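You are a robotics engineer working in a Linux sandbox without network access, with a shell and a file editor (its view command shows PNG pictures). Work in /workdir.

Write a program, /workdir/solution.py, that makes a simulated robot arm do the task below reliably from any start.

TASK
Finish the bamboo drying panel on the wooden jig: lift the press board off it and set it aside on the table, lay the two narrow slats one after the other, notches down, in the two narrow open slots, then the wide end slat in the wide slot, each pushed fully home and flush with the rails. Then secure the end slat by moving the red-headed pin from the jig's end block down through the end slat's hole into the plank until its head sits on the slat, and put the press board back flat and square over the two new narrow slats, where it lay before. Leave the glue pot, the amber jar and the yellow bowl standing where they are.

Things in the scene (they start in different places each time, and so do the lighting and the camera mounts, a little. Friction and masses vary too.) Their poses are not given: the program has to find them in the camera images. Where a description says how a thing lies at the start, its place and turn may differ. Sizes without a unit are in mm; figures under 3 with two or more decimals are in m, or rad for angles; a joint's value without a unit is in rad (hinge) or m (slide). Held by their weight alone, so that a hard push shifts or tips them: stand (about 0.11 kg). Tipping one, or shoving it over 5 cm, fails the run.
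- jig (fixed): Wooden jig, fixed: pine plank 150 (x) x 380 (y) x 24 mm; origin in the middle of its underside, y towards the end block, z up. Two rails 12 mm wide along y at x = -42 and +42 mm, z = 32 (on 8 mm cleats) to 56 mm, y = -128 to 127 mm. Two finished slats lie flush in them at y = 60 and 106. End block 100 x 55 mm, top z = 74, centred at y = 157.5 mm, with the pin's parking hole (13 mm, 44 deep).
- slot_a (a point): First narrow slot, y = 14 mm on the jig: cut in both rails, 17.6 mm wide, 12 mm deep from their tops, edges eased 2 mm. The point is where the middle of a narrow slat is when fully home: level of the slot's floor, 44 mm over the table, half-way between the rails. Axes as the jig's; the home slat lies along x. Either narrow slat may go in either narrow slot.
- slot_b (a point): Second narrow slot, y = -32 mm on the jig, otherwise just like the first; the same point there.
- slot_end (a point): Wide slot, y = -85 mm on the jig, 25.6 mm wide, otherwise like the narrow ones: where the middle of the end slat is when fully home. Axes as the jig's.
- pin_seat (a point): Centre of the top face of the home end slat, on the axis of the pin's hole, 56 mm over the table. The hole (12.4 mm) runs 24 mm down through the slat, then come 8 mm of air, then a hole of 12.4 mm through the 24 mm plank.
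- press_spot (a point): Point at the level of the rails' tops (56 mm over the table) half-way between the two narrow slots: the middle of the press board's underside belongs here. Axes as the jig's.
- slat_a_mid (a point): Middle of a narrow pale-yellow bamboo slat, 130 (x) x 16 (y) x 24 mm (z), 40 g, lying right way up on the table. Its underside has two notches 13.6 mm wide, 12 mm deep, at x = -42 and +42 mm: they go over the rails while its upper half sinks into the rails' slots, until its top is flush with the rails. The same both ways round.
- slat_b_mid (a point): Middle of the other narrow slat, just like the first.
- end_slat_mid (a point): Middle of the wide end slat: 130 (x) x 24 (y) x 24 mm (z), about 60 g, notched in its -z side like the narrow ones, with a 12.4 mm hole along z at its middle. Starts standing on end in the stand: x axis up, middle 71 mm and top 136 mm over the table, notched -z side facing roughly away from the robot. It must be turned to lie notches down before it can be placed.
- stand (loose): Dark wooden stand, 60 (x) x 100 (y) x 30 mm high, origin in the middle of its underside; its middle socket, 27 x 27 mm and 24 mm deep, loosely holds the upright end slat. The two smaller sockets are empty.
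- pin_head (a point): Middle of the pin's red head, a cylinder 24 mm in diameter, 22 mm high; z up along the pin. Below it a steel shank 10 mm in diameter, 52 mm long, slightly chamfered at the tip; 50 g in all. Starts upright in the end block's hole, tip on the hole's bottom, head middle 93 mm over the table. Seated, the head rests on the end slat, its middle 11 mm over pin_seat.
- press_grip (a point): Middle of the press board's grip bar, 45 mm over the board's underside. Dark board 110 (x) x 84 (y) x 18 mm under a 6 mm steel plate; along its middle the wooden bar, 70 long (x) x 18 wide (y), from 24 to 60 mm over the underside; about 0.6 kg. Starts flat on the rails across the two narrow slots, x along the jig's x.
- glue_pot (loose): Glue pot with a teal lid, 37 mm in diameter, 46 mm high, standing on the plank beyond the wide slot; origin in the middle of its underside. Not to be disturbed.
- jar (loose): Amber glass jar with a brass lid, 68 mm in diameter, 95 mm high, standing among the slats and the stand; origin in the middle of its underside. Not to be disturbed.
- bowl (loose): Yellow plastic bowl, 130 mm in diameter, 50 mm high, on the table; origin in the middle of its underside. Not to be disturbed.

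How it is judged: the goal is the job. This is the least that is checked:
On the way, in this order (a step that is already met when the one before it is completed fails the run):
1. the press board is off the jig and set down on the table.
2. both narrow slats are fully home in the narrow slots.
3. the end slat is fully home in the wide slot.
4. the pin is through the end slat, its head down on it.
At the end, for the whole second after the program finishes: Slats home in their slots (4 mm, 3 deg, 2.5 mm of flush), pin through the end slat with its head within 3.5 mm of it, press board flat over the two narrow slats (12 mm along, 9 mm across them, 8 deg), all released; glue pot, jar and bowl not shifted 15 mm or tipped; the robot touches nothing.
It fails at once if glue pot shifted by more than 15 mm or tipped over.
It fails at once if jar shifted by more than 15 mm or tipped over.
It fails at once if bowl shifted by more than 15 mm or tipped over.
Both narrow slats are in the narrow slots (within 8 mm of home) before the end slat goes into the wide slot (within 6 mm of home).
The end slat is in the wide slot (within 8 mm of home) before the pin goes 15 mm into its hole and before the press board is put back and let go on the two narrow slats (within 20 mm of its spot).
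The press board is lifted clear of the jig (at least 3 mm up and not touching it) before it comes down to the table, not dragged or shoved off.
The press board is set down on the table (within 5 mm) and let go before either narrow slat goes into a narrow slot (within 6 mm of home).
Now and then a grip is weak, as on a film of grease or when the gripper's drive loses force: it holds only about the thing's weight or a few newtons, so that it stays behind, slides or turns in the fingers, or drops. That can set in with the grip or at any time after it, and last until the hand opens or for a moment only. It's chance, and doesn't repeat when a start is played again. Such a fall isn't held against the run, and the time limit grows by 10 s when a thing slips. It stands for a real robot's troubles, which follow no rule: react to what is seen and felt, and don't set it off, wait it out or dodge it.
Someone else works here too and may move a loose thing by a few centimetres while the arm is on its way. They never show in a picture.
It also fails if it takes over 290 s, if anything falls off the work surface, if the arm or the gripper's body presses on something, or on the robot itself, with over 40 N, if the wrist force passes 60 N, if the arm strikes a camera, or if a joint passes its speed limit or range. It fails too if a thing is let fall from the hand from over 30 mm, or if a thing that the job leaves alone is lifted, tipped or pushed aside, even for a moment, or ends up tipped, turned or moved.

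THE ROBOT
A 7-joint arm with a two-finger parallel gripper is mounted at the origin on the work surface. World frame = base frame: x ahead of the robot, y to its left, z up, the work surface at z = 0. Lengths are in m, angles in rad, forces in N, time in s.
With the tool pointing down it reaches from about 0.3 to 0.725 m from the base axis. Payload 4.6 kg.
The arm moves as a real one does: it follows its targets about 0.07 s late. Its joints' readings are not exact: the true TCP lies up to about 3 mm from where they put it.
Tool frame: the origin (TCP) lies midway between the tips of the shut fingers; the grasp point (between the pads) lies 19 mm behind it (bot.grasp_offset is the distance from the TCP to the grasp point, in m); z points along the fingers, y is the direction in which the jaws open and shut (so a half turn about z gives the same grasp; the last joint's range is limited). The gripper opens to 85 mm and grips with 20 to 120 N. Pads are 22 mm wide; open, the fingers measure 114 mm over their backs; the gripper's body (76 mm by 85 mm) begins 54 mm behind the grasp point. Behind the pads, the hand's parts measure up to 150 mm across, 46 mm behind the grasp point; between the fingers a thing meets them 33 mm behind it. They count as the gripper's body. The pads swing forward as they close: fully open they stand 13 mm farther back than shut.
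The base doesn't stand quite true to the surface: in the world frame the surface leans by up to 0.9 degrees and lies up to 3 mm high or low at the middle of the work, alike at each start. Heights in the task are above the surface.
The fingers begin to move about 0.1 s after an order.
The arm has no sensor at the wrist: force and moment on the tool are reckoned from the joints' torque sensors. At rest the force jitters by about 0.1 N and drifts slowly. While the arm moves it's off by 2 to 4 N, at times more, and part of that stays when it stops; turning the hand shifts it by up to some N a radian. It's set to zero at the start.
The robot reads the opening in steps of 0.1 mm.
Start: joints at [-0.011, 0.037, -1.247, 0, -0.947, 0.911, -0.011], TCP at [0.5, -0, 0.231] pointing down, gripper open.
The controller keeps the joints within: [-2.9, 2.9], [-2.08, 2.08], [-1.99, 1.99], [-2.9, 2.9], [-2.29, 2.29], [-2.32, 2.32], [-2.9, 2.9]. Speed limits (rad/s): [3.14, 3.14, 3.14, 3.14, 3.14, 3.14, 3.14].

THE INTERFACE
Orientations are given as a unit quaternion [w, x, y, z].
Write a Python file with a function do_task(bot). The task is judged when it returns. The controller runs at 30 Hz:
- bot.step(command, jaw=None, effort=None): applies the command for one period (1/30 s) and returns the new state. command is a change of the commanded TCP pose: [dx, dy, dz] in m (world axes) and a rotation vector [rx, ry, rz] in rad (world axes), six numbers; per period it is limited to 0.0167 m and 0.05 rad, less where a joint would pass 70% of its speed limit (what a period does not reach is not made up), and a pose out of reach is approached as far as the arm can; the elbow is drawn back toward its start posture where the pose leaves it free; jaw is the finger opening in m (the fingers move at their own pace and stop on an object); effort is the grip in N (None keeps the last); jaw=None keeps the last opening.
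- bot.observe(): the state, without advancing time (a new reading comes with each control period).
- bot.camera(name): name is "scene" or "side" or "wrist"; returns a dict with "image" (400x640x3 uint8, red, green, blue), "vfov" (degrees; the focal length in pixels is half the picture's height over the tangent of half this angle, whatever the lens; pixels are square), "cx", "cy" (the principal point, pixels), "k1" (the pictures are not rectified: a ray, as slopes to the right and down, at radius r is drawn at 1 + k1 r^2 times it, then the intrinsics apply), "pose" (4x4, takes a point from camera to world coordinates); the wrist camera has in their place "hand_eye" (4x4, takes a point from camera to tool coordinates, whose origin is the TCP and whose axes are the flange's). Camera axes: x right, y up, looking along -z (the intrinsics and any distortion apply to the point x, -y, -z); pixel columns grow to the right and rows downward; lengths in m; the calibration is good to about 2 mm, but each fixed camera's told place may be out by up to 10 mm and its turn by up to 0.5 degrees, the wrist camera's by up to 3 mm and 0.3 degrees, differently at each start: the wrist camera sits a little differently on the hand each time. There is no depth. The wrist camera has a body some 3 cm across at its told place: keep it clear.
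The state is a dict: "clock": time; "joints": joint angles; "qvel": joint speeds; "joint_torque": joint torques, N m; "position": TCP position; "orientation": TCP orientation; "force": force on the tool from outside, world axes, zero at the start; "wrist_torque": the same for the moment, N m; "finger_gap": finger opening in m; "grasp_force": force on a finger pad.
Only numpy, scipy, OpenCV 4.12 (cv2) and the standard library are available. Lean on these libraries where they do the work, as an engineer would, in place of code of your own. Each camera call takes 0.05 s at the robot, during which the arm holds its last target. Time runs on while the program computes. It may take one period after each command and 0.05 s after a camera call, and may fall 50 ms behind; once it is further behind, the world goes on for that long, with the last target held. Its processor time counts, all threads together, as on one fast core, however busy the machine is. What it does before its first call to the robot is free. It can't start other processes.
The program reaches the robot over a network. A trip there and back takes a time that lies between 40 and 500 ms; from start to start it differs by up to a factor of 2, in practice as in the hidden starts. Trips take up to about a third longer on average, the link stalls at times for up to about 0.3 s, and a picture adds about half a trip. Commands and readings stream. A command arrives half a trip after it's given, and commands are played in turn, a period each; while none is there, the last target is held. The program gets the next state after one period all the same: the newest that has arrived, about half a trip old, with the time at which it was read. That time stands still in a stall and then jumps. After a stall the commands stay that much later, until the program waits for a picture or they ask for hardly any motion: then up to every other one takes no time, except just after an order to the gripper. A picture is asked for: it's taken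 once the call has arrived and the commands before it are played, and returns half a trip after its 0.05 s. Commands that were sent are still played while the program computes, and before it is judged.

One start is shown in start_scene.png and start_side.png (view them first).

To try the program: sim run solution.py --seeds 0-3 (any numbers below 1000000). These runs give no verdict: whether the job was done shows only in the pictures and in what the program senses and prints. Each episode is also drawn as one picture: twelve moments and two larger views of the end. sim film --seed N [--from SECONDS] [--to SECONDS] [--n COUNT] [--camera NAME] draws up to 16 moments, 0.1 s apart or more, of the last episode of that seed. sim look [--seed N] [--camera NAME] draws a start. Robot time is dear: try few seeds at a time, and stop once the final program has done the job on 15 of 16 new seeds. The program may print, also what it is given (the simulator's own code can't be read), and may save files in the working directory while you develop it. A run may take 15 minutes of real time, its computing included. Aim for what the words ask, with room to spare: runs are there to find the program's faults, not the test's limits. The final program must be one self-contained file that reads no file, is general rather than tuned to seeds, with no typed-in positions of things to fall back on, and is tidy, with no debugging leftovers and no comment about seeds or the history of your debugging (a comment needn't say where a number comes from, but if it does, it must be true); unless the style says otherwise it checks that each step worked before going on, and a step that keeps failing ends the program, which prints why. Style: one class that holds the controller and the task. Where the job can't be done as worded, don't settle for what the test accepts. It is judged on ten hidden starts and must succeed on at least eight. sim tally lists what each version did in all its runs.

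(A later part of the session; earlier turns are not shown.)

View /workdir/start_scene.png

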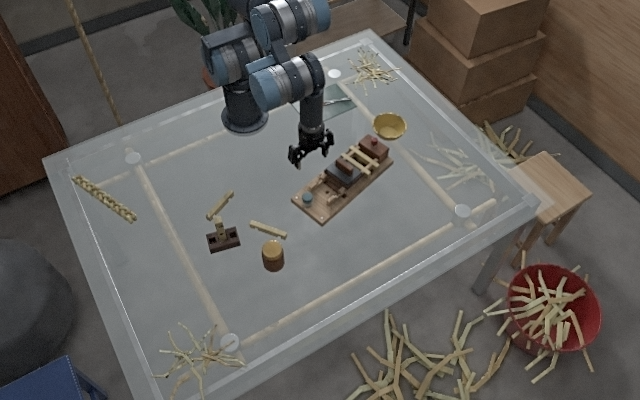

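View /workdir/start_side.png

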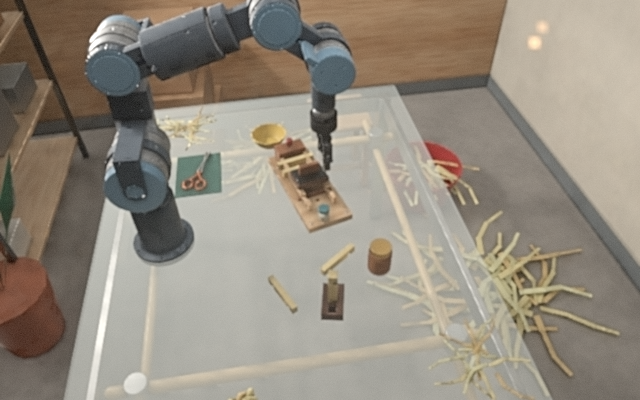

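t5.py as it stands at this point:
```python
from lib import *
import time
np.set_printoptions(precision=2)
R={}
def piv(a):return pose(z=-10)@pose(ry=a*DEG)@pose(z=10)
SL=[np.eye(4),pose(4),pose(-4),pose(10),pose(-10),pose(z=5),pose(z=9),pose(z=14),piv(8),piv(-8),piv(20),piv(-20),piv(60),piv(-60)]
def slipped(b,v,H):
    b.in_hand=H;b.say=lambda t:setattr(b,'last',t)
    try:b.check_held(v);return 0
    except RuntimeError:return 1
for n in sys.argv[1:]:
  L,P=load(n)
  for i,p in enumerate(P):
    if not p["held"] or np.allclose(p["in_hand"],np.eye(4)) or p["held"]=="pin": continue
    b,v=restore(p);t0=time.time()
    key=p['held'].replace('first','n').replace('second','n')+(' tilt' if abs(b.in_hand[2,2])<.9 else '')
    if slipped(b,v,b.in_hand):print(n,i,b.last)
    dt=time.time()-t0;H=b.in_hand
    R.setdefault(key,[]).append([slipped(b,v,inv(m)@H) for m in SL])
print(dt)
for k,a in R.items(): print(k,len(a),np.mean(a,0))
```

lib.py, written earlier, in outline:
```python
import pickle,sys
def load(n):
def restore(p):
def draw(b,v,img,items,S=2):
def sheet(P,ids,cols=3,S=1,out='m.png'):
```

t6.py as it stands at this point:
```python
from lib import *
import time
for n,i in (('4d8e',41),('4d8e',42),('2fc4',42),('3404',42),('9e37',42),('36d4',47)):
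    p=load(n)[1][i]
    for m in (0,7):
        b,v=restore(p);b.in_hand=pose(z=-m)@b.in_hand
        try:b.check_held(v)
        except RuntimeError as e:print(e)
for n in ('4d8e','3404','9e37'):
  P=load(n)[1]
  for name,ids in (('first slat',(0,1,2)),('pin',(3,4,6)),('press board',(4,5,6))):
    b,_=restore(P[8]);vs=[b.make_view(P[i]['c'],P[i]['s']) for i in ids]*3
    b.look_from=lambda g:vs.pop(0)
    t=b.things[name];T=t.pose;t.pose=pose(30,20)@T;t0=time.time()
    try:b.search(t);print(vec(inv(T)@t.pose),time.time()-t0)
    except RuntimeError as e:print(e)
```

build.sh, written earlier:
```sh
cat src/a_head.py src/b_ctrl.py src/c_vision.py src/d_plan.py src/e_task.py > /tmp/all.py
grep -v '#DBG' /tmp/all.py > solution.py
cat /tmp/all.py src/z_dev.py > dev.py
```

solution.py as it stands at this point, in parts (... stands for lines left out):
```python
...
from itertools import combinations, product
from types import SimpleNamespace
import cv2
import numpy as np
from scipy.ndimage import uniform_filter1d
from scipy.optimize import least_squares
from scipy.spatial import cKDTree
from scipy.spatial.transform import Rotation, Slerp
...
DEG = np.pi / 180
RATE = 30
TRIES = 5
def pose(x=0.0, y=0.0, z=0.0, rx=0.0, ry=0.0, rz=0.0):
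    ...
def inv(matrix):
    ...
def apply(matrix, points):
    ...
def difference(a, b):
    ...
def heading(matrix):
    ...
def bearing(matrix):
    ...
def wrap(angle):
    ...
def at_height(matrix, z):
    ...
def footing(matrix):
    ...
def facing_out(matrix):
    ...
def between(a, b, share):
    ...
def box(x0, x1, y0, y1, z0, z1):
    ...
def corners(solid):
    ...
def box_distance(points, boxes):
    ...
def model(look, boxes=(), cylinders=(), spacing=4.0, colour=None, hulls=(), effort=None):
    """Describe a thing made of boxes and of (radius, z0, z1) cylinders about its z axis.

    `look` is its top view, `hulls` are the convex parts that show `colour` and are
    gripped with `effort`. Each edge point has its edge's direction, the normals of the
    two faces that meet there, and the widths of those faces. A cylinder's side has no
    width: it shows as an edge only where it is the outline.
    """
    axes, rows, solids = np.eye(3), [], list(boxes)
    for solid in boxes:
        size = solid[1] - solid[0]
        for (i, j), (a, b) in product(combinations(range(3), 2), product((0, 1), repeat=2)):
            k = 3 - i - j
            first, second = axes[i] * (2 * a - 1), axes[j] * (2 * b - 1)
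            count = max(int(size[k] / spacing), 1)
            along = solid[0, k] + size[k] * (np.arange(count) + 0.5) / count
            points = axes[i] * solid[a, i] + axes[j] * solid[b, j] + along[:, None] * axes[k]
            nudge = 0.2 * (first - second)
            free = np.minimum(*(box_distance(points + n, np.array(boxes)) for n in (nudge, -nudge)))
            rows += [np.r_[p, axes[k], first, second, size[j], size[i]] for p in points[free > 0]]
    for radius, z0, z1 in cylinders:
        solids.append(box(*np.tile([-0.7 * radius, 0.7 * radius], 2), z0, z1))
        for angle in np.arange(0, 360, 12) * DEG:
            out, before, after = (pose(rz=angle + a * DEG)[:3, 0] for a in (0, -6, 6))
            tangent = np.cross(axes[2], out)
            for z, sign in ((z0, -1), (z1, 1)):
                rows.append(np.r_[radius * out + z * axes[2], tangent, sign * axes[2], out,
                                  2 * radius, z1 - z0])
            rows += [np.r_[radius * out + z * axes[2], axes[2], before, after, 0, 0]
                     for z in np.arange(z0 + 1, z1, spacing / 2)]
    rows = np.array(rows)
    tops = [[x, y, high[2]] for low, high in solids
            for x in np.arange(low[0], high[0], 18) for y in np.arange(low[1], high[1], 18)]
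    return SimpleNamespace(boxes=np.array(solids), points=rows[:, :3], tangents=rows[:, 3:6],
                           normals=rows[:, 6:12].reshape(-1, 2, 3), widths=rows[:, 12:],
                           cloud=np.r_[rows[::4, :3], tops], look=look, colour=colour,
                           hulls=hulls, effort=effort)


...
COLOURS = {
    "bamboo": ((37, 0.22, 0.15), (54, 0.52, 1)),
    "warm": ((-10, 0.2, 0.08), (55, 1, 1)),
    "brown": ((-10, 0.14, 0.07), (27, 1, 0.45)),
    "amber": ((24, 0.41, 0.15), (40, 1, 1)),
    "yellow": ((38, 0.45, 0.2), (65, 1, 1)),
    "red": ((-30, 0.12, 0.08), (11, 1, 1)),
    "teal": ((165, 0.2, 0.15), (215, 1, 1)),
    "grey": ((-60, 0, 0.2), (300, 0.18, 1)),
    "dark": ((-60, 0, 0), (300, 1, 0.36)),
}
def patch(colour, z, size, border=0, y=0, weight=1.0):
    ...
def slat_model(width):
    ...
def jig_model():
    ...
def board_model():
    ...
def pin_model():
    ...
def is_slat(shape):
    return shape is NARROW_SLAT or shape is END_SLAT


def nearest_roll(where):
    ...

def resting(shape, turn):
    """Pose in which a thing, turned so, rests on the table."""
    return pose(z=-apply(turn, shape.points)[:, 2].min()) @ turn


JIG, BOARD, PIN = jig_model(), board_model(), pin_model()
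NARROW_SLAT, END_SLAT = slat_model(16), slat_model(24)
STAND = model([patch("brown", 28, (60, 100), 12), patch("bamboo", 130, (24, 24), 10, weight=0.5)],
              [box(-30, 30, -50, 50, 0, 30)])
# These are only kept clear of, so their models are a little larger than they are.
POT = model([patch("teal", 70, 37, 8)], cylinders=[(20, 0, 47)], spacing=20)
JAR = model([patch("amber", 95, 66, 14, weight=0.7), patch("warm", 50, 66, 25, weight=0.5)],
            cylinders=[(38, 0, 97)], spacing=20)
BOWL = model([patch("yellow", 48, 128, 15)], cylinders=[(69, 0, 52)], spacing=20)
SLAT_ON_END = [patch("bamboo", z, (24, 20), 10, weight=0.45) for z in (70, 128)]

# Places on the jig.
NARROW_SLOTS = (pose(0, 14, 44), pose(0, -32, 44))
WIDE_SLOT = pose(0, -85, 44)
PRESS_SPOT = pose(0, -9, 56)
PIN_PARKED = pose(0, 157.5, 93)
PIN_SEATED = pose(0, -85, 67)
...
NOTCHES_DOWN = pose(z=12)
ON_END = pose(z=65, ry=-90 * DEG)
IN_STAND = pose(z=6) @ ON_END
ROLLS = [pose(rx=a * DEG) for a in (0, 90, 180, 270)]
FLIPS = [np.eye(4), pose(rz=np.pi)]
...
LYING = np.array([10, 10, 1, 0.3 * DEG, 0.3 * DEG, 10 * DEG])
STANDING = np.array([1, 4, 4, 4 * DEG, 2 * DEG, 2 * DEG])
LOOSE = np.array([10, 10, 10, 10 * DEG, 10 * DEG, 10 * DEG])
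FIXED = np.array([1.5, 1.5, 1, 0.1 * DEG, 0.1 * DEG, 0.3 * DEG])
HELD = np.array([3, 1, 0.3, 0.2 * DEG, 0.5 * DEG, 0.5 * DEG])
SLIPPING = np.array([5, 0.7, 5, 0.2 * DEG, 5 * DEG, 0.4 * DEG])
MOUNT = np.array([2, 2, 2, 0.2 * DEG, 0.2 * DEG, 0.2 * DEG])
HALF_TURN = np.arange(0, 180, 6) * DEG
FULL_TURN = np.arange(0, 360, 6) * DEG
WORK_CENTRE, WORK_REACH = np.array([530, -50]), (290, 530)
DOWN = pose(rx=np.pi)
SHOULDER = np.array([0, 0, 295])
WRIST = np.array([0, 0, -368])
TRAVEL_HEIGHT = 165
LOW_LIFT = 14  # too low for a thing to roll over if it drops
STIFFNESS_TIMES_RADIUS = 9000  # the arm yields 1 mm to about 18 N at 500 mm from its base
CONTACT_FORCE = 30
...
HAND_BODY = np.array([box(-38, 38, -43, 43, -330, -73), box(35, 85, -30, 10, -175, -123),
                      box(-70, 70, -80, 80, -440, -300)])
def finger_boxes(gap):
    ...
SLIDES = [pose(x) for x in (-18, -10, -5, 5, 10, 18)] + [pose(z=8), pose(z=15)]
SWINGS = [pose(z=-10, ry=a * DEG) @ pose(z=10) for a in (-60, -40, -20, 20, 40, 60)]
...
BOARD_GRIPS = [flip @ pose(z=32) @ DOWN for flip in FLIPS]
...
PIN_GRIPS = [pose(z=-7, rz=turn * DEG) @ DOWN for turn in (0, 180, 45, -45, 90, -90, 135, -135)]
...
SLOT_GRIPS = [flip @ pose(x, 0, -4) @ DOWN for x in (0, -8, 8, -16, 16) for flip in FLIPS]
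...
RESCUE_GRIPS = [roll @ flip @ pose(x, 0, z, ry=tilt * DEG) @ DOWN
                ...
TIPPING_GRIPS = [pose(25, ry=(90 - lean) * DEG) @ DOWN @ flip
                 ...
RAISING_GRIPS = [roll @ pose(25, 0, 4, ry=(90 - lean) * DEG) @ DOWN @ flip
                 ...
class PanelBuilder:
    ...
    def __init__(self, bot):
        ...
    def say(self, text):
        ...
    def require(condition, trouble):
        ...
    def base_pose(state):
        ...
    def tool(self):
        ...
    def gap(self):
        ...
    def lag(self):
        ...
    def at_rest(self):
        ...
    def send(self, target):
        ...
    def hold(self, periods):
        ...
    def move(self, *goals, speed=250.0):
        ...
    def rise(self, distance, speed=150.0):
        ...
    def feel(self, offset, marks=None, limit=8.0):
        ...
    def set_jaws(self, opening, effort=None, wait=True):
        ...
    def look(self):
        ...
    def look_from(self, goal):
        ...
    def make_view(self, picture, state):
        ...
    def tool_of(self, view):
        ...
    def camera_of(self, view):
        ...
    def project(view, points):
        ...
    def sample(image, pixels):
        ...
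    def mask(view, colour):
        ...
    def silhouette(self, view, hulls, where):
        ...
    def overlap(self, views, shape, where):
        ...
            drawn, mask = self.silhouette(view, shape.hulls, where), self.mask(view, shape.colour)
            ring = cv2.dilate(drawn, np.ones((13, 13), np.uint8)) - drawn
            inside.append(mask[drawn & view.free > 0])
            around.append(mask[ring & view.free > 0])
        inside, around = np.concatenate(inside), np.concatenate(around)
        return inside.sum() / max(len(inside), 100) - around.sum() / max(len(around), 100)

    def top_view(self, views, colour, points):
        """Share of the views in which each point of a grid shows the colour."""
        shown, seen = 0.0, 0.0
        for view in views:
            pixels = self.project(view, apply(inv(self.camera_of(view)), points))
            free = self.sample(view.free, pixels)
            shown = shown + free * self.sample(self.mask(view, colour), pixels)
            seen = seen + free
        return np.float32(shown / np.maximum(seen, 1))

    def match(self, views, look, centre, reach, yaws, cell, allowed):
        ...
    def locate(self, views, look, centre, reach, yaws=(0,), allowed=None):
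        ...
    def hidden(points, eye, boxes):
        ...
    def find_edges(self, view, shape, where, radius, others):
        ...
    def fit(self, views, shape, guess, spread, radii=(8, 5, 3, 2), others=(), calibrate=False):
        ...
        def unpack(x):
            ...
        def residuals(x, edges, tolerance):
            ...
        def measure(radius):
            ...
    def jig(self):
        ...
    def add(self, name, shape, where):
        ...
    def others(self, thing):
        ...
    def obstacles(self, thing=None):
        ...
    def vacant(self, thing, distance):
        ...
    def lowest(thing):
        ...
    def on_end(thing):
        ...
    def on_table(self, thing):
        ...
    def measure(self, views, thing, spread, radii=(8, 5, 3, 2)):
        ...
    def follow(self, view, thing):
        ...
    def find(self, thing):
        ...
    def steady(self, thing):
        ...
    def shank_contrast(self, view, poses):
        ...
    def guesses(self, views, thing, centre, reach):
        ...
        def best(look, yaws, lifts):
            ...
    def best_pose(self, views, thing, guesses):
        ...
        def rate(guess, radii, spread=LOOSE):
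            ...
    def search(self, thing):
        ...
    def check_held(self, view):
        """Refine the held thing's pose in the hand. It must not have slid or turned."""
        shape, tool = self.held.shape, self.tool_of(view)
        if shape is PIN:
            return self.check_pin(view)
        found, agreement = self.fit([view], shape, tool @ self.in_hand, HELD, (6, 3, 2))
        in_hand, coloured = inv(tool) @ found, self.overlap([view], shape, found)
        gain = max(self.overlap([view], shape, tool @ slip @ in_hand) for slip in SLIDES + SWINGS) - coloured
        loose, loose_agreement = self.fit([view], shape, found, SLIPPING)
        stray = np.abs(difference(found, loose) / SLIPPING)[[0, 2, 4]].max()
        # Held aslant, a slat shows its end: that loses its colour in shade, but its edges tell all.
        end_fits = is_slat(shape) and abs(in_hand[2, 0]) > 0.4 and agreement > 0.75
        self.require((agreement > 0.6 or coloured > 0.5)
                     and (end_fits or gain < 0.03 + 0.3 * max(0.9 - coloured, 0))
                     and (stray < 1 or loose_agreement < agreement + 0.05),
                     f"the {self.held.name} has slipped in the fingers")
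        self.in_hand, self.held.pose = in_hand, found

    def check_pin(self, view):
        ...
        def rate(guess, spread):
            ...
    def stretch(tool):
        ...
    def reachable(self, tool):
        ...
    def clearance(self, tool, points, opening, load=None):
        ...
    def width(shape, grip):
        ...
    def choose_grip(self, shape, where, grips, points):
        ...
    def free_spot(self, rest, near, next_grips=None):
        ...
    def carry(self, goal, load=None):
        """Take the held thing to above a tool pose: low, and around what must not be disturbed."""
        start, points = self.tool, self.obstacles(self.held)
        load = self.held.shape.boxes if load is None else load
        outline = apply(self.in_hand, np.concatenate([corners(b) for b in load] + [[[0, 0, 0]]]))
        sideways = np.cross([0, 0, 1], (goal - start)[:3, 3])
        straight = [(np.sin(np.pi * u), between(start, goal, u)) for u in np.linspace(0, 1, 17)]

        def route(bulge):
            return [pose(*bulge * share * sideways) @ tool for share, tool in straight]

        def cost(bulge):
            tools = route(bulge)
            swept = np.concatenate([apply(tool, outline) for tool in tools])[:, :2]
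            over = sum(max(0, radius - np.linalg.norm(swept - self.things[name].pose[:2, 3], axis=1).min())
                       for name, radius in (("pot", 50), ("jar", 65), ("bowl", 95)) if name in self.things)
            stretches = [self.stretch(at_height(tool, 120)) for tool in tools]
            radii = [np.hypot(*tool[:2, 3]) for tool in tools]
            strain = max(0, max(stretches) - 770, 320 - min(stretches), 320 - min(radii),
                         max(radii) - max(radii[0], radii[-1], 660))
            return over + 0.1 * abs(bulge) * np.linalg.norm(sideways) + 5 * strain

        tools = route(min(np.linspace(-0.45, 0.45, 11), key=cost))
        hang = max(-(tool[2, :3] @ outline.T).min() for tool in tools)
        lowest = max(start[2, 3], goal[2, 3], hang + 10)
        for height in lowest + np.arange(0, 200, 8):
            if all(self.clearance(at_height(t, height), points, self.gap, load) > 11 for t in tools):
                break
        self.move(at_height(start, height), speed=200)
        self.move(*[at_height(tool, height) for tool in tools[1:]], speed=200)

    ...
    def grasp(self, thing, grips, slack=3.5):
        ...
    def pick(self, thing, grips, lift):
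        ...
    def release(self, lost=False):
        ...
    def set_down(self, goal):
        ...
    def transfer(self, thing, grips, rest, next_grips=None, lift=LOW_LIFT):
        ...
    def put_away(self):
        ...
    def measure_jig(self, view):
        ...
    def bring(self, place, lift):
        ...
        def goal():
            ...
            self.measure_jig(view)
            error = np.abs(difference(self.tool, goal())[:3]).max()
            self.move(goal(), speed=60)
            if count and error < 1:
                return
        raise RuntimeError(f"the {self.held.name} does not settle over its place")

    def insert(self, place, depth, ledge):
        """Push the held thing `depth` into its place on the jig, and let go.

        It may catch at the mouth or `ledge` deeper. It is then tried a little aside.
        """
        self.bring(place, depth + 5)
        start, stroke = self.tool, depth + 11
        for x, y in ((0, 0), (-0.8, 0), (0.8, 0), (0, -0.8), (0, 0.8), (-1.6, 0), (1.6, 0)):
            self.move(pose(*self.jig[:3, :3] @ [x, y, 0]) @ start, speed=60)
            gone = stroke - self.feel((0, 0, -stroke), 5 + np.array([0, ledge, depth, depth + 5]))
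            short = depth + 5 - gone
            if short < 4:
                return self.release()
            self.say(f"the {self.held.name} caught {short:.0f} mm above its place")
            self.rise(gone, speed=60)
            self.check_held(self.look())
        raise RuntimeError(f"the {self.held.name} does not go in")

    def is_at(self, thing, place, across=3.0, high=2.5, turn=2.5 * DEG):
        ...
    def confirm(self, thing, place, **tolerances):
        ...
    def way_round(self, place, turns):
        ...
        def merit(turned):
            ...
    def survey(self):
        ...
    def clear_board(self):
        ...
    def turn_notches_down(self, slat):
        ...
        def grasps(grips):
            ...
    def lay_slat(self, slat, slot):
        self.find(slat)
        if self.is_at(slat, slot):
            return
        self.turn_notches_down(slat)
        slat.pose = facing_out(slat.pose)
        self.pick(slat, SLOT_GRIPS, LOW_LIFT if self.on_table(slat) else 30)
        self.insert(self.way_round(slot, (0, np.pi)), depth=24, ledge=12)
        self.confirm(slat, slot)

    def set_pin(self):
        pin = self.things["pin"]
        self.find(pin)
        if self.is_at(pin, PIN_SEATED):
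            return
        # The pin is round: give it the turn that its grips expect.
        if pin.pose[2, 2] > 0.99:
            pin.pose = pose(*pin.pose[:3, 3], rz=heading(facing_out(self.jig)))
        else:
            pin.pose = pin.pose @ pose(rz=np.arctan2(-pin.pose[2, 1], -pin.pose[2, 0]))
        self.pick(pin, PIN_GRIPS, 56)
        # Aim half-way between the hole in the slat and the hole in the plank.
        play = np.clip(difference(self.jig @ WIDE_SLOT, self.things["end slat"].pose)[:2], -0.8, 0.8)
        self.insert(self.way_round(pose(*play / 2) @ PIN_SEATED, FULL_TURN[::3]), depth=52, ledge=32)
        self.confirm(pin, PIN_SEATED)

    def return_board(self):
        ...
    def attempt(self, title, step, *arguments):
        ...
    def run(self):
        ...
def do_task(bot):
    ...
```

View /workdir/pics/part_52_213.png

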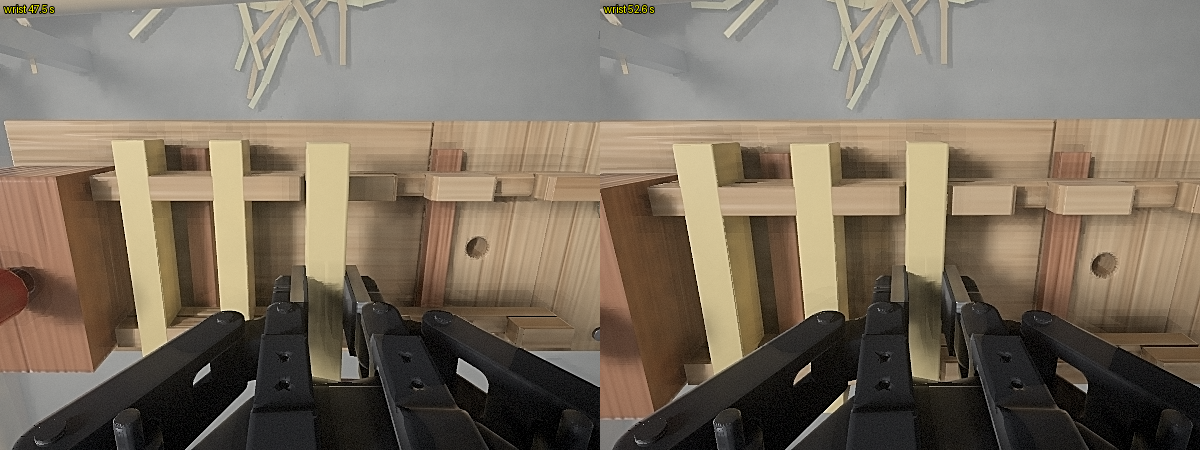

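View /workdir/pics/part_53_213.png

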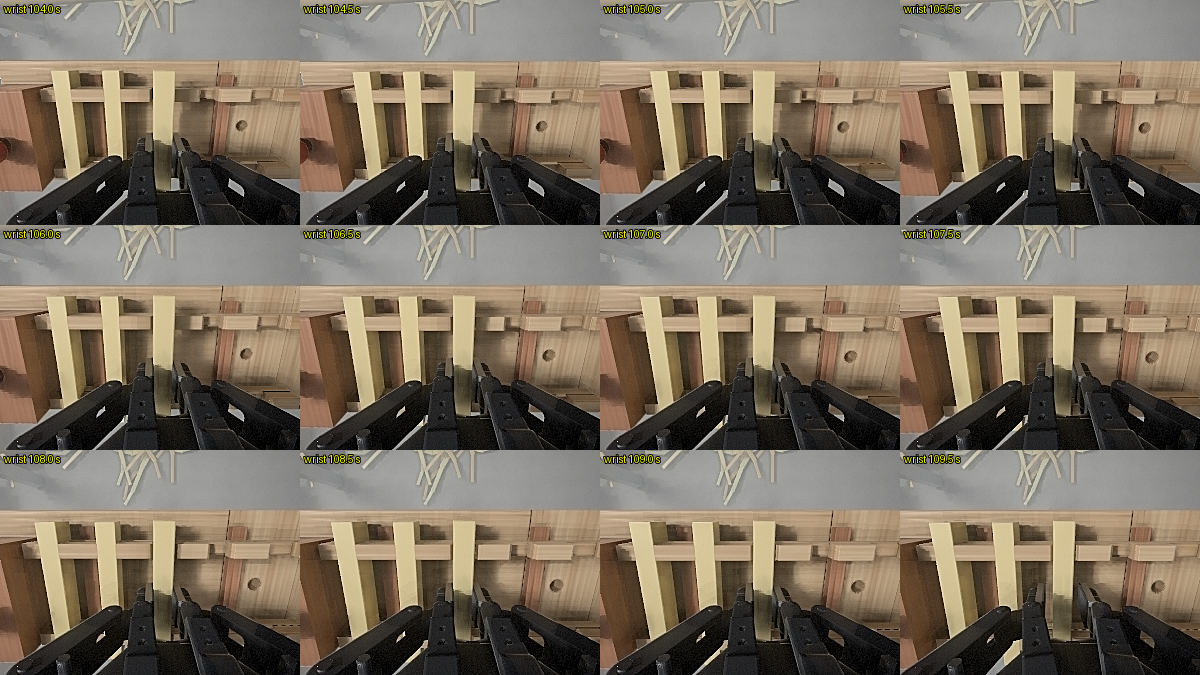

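```bash
cd /workdir && cat > hue.py <<'E'
import cv2,numpy as np,subprocess
rows=[]
for s,a,b in ((207,150.2,176),(203,42.8,39),(205,118.8,116),(209,71.7,82.9),(202,116.5,113)):
    a,b=min(a,b),max(a,b)
    p=subprocess.run(f'sim film --seed {s} --from {a} --to {b} --n 2 --camera wrist',shell=True,capture_output=True,text=True).stdout.split()[-1]
    im=cv2.imread(p)
    hsv=cv2.cvtColor(cv2.GaussianBlur(np.float32(im)/255,(0,0),1),cv2.COLOR_BGR2HSV)
    m=cv2.inRange(hsv,(37,.22,.15),(54,.52,1))
    h=cv2.applyColorMap(np.uint8(np.clip((hsv[...,0]-28)/26*255,0,255)),cv2.COLORMAP_JET); h[m==0]=im[m==0]//2
    rows.append(np.hstack([h[90:390,170:500],h[90:390,770:1100]]))
rows.append(rows[0]*0)
cv2.imwrite('m.png',np.vstack([np.hstack(rows[i:i+2]) for i in (0,2,4)]))
E
python3 hue.py; time python3 t5.py e23d 60fa 043c 2c04 320f 0045 c350 22b1 4d8e 36d4 2fc4 3404 9e37 da2e
```

View /workdir/m.png

```text
0.03328394889831543
end slat tilt 32 [0.   0.72 0.19 0.88 1.   0.22 0.69 1.   0.97 0.94 0.94 1.   1.   1.  ]
press board 46 [0.   0.5  0.74 1.   1.   0.35 0.83 0.96 0.98 0.93 0.83 0.78 1.   1.  ]
n slat 79 [0.   0.33 0.71 1.   1.   0.13 0.59 0.97 0.59 0.49 0.99 0.89 1.   1.  ]
end slat 32 [0.   0.53 0.56 1.   1.   0.22 1.   1.   0.41 1.   1.   1.   1.   1.  ]
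n slat tilt 4 [0.   1.   0.5  1.   1.   0.25 0.75 1.   0.   0.75 0.75 1.   1.   1.  ]

real	1m48.394s
user	1m48.151s
sys	0m0.467s
```

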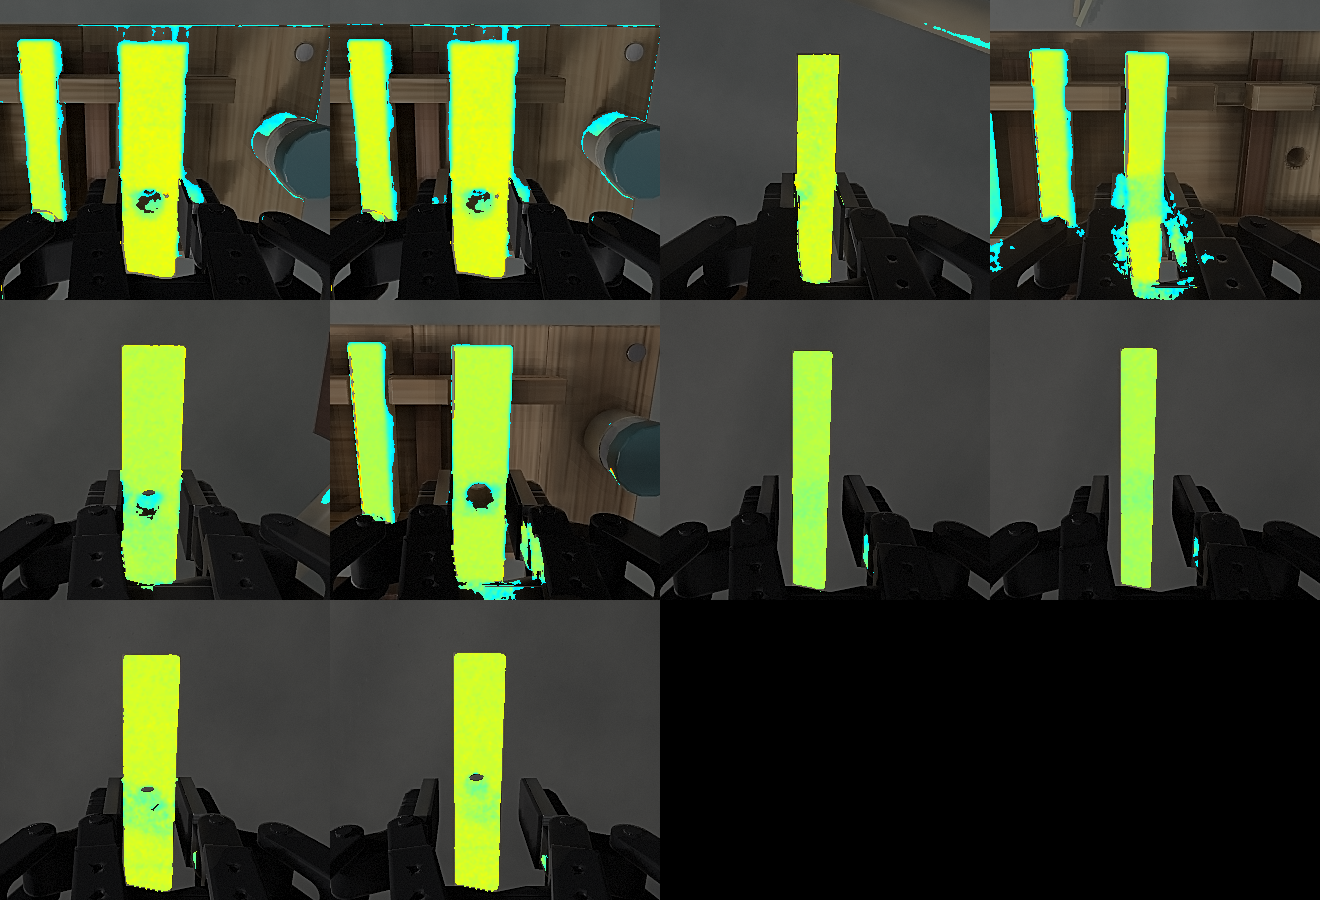

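```bash
cd /workdir && for a in "209 65.5 70" "209 77 81.5" "202 111 115.5"; do set -- $a; sim film --seed $1 --from $2 --to $3 --n 8 --camera wrist; done | awk '{print $2}' > l.txt; python3 -c "
import cv2,numpy as np
cv2.imwrite('m.png',np.vstack([cv2.imread(p.strip()) for p in open('l.txt')]))"
```

View /workdir/m.png

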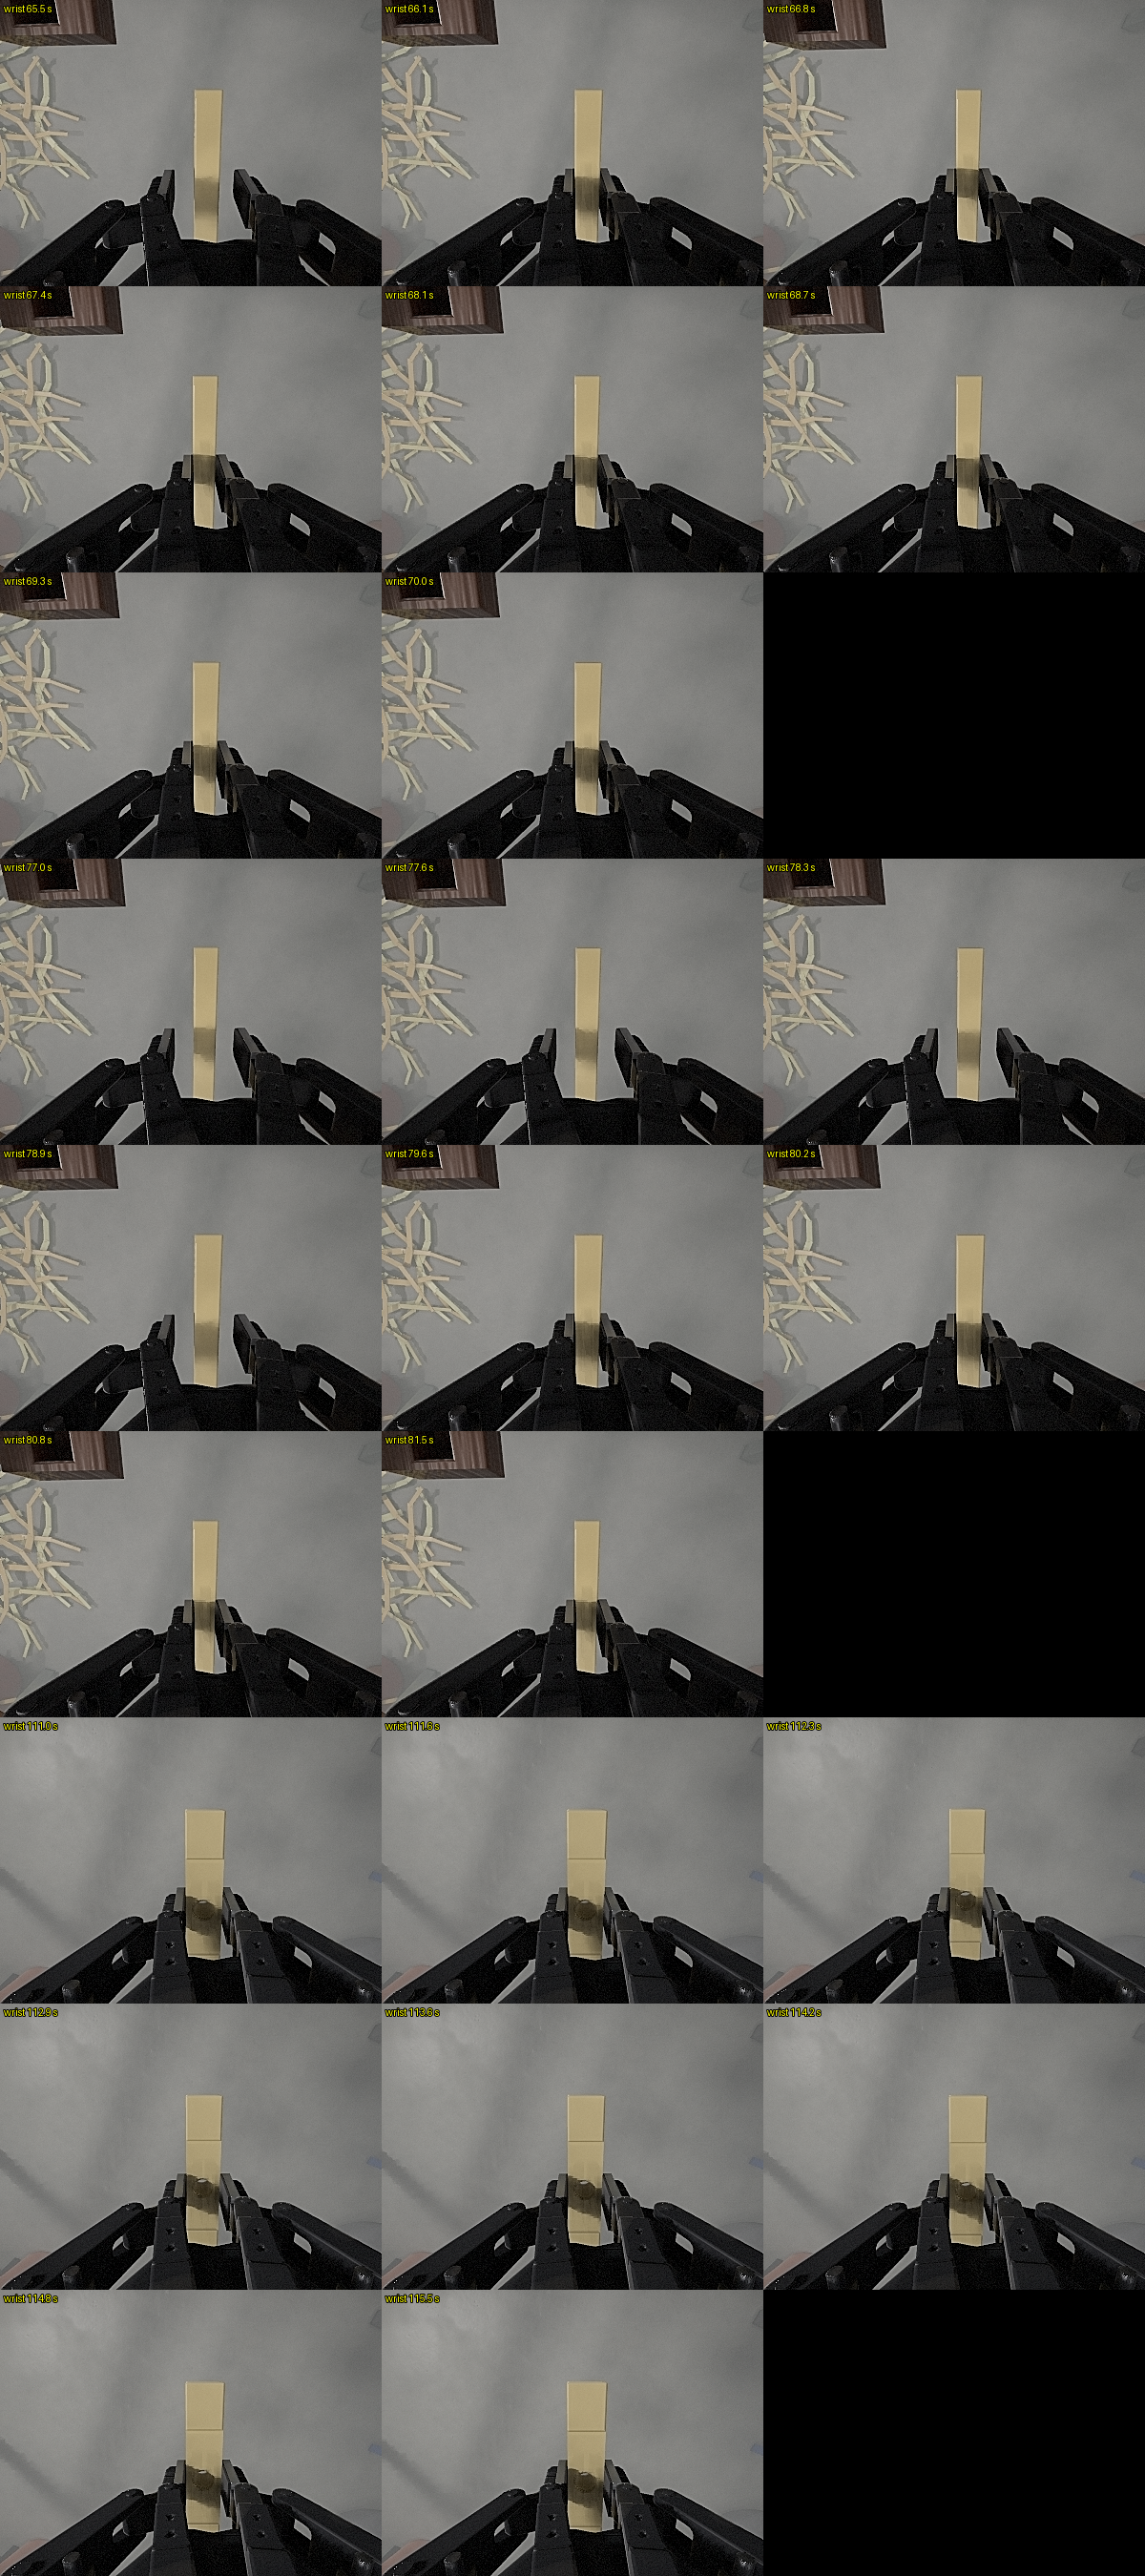

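```bash
cd /workdir && cp solution.py v15.py && python3 - <<'E'
import re,glob
def sub(old,new):
    hits=[f for f in glob.glob('src/[a-e]_*.py') if old in open(f).read()]
    assert len(hits)==1,(old,hits)
    t=open(hits[0]).read(); assert t.count(old)==1,old
    open(hits[0],'w').write(t.replace(old,new))
sub('''    rows = np.array(rows)
''','''    rows = np.array(rows)
    _, sparse = np.unique(np.floor(rows[:, :3] / 10), axis=0, return_index=True)
''')
sub('cloud=np.r_[rows[::4, :3], tops]','cloud=np.r_[rows[sparse, :3], tops]')
sub('''SLAT_ON_END = [''','''# How far from the middle of each a load should pass, where there is a way round.
BERTHS = {"pot": 50, "jar": 75, "bowl": 105}
SLAT_ON_END = [''')
sub('''        load = self.held.shape.boxes if load is None else load
''','''        delicate = [self.things[name] for name in BERTHS if name in self.things]
        load = self.held.shape.boxes if load is None else load
''')
sub('np.linspace(0, 1, 17)]','np.linspace(0, 1, 25)]')
sub('''            over = sum(max(0, radius - np.linalg.norm(swept - self.things[name].pose[:2, 3], axis=1).min())
                       for name, radius in (("pot", 50), ("jar", 65), ("bowl", 95)) if name in self.things)
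''','''            over = sum(max(0, BERTHS[t.name] - np.linalg.norm(swept - t.pose[:2, 3], axis=1).min())
                       for t in delicate)
''')
sub('''        for height in lowest + np.arange(0, 200, 8):
            if all(self.clearance(at_height(t, height), points, self.gap, load) > 11 for t in tools):
''','''        margins = (points, 11), (np.concatenate([apply(t.pose, t.shape.cloud) for t in delicate]), 25)
        for height in lowest + np.arange(0, 200, 8):
            if all(self.clearance(at_height(tool, height), cloud, self.gap, load) > margin
                   for tool, (cloud, margin) in product(tools, margins)):
''')
sub('''    def top_view(self''','''    def narrow_colour(self, view, shape, where):
        """Strike from a thing's colour in a view all that is redder than the thing itself shows."""
        mask, hue = self.mask(view, shape.colour), view.hsv[..., 0]
        own = hue[mask * (self.silhouette(view, shape.hulls, where) & view.free) > 0]
        if len(own):
            mask[hue < np.median(own) - 3.5] = 0

    def top_view(self''')
sub('''        in_hand, coloured = inv(tool) @ found, self.overlap''','''        if is_slat(shape):
            self.narrow_colour(view, shape, found)  # in some lights the pine comes close to bamboo
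        in_hand, coloured = inv(tool) @ found, self.overlap''')
sub('''    def insert(self, place, depth, ledge):
        """Push the held thing `depth` into its place on the jig, and let go.

        It may catch at the mouth or `ledge` deeper. It is then tried a little aside.
''','''    def insert(self, place, depth, ledges=None):
        """Push the held thing `depth` into its place on the jig, and let go.

        It may catch at the depths in `ledges`, or else anywhere. It is then tried a little aside.
''')
sub('''        start, stroke = self.tool, depth + 11
''','''        start, stroke = self.tool, depth + 11
        marks = None if ledges is None else 5 + np.array([*ledges, depth, depth + 5])
''')
sub('5 + np.array([0, ledge, depth, depth + 5]))','marks)')
sub('depth=24, ledge=12)','depth=24)')
sub('''        self.insert(self.way_round(pose(*play / 2) @ PIN_SEATED, FULL_TURN[::3]), depth=52, ledge=32)''','''        seat = self.way_round(pose(*play / 2) @ PIN_SEATED, FULL_TURN[::3])
        self.insert(seat, depth=52, ledges=(0, 32))''')
E
sh build.sh; python3 - <<'E'
import solution as s, numpy as np
from scipy.spatial import cKDTree
for n in ('JAR','BOWL','POT','STAND','JIG','BOARD','NARROW_SLAT','END_SLAT','PIN'):
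    m=getattr(s,n); c=m.cloud
    print(n,len(m.points),len(c),'worst gap in cloud',cKDTree(c).query(m.points)[0].max().round(1))
E
R="e23d 60fa 043c 2c04 320f 0045 c350 22b1 4d8e 36d4 2fc4 3404 9e37 da2e"
sed 's/^R={}/R={};COLOURS["bamboo"]=((32,.22,.15),(54,.52,1))/' t5.py > t5b.py
sed 's/^R={}/R={};PanelBuilder.narrow_colour=lambda *a:0/' t5b.py | sed 's/^R={};PanelBuilder.narrow_colour=lambda \*a:0;/R={};PanelBuilder.narrow_colour=lambda *a:0;/' > t5c.py
cat > t6.py <<'E'
from lib import *
TRUE={'jar':model([],cylinders=[(34,0,95)]),'bowl':model([],cylinders=[(65,48,50)]),'pot':model([],cylinders=[(18.5,0,46)])}
for n in sys.argv[1:]:
    L,P=load(n);p=P[9];b,_=restore(p);out=n
    views=[b.make_view(q['c'],q['s']) for q in P[:45] if not q['held']]
    for k,m in TRUE.items():
        if k not in b.things: out+=f' {k} none';continue
        T=b.things[k].pose
        f,a=b.fit(views,m,T,np.array([10,10,1,.001,.001,.001]),(14,8,5,3,2),b.others(b.things[k]))
        out+=f' | {k} {(f-T)[:2,3]} {a:.2f}'
    print(out)
E
(python3 t5.py $R > o1.txt & python3 t5b.py $R > o2.txt & python3 t5c.py $R > o3.txt & python3 t6.py $R > o4.txt; wait); echo NEW; cat o1.txt; echo NEW, yellow plank; cat o2.txt; echo OLD, yellow plank; grep -c slipped o3.txt; tail -6 o3.txt; cat o4.txt
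```

```text
JAR 360 249 worst gap in cloud 10.0
BOWL 240 216 worst gap in cloud 1.0
POT 210 69 worst gap in cloud 7.3
STAND 188 95 worst gap in cloud 6.7
JIG 1580 878 worst gap in cloud 9.0
BOARD 508 217 worst gap in cloud 8.8
NARROW_SLAT 320 94 worst gap in cloud 7.5
END_SLAT 344 124 worst gap in cloud 6.9
PIN 1200 70 worst gap in cloud 10.8
NEW
0.026038169860839844
end slat tilt 32 [0.   0.75 0.19 0.88 1.   0.22 0.72 1.   0.97 0.94 0.94 1.   0.97 1.  ]
press board 46 [0.   0.5  0.74 1.   1.   0.35 0.83 0.96 0.98 0.93 0.83 0.78 1.   1.  ]
n slat 79 [0.   0.3  0.76 1.   1.   0.13 0.59 0.96 0.58 0.49 0.99 0.89 1.   1.  ]
end slat 32 [0.   0.53 0.59 1.   1.   0.22 1.   1.   0.34 1.   1.   1.   1.   1.  ]
n slat tilt 4 [0.   1.   0.5  1.   1.   0.25 0.75 1.   0.   0.75 1.   1.   1.   1.  ]
NEW, yellow plank
0.027065277099609375
end slat tilt 32 [0.   0.69 0.09 0.84 1.   0.19 0.72 1.   0.97 0.94 0.94 1.   0.97 1.  ]
press board 46 [0.   0.5  0.74 1.   1.   0.35 0.83 0.96 0.98 0.93 0.83 0.78 1.   1.  ]
n slat 79 [0.   0.3  0.76 1.   1.   0.13 0.59 0.96 0.58 0.49 0.99 0.89 1.   1.  ]
end slat 32 [0.   0.53 0.59 1.   1.   0.22 1.   1.   0.34 1.   1.   1.   1.   1.  ]
n slat tilt 4 [0.   1.   0.5  1.   1.   0.25 0.75 1.   0.   0.75 1.   1.   1.   1.  ]
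OLD, yellow plank
0
0.026315927505493164
end slat tilt 32 [0.   0.69 0.19 0.72 1.   0.19 0.62 0.97 0.97 0.94 1.   1.   1.   1.  ]
press board 46 [0.   0.5  0.74 1.   1.   0.35 0.83 0.96 0.98 0.93 0.83 0.78 1.   1.  ]
n slat 79 [0.03 0.42 0.34 0.9  0.72 0.13 0.59 0.94 0.67 0.47 0.99 0.87 1.   1.  ]
end slat 32 [0.25 0.66 0.38 1.   0.53 0.22 1.   0.97 0.78 1.   1.   0.97 1.   1.  ]
n slat tilt 4 [0.   1.   0.5  1.   1.   0.25 0.75 1.   0.   0.75 0.75 1.   1.   1.  ]
e23d | jar [-0.9 -1.1] 0.80 | bowl [-2.4  1.4] 0.87 | pot [ 0.5 -0.7] 0.64
60fa | jar [-1.9  1.8] 0.62 | bowl [-0.5 -0.3] 0.76 | pot [-0.3 -1.4] 0.66
043c | jar [-6.5  0.6] 0.77 | bowl [-2.7  1.4] 0.86 | pot [ 0.9 -0.8] 0.63
2c04 | jar [-7.1 -3.2] 0.75 | bowl [0.9 2.6] 0.75 | pot [-0.6  0. ] 0.55
320f | jar [-2.1  4.2] 0.79 | bowl [-3.2  2.1] 0.78 | pot [ 1.3 -1.7] 0.60
0045 | jar [-7.1 -0.2] 0.76 | bowl [0.4 3.4] 0.80 | pot [-0.1  1.1] 0.58
c350 | jar [ 2.3 -3.8] 0.67 | bowl [-2.5  0.6] 0.75 | pot [-1.4 -0.9] 0.61
22b1 | jar [ 1.6 -3.1] 0.27 | bowl [-2.2  0.7] 0.74 | pot [-1.7 -1.2] 0.63
4d8e | jar [-4.7 -5.6] 0.72 | bowl [-20.3  -8.1] 0.78 | pot [ 0.9 -1.4] 0.54
36d4 jar none bowl none | pot [-0.6 -0.1] 0.59
2fc4 | jar [-6.9 -3.6] 0.83 | bowl [-7.3 -3.5] 0.69 | pot [-1.2 -0.7] 0.57
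3404 | jar [-4.6 -0.7] 0.65 | bowl [-2.   4.2] 0.81 | pot [0.1 0.7] 0.61
9e37 | jar [0.5 0. ] 0.78 | bowl [-7.6 -2.4] 0.87 | pot [-0.6  0.5] 0.59
da2e | jar [-4.1 -0.5] 0.76 | bowl [-2.3 -3.5] 0.72 | pot [ 1.2 -2.3] 0.66
```

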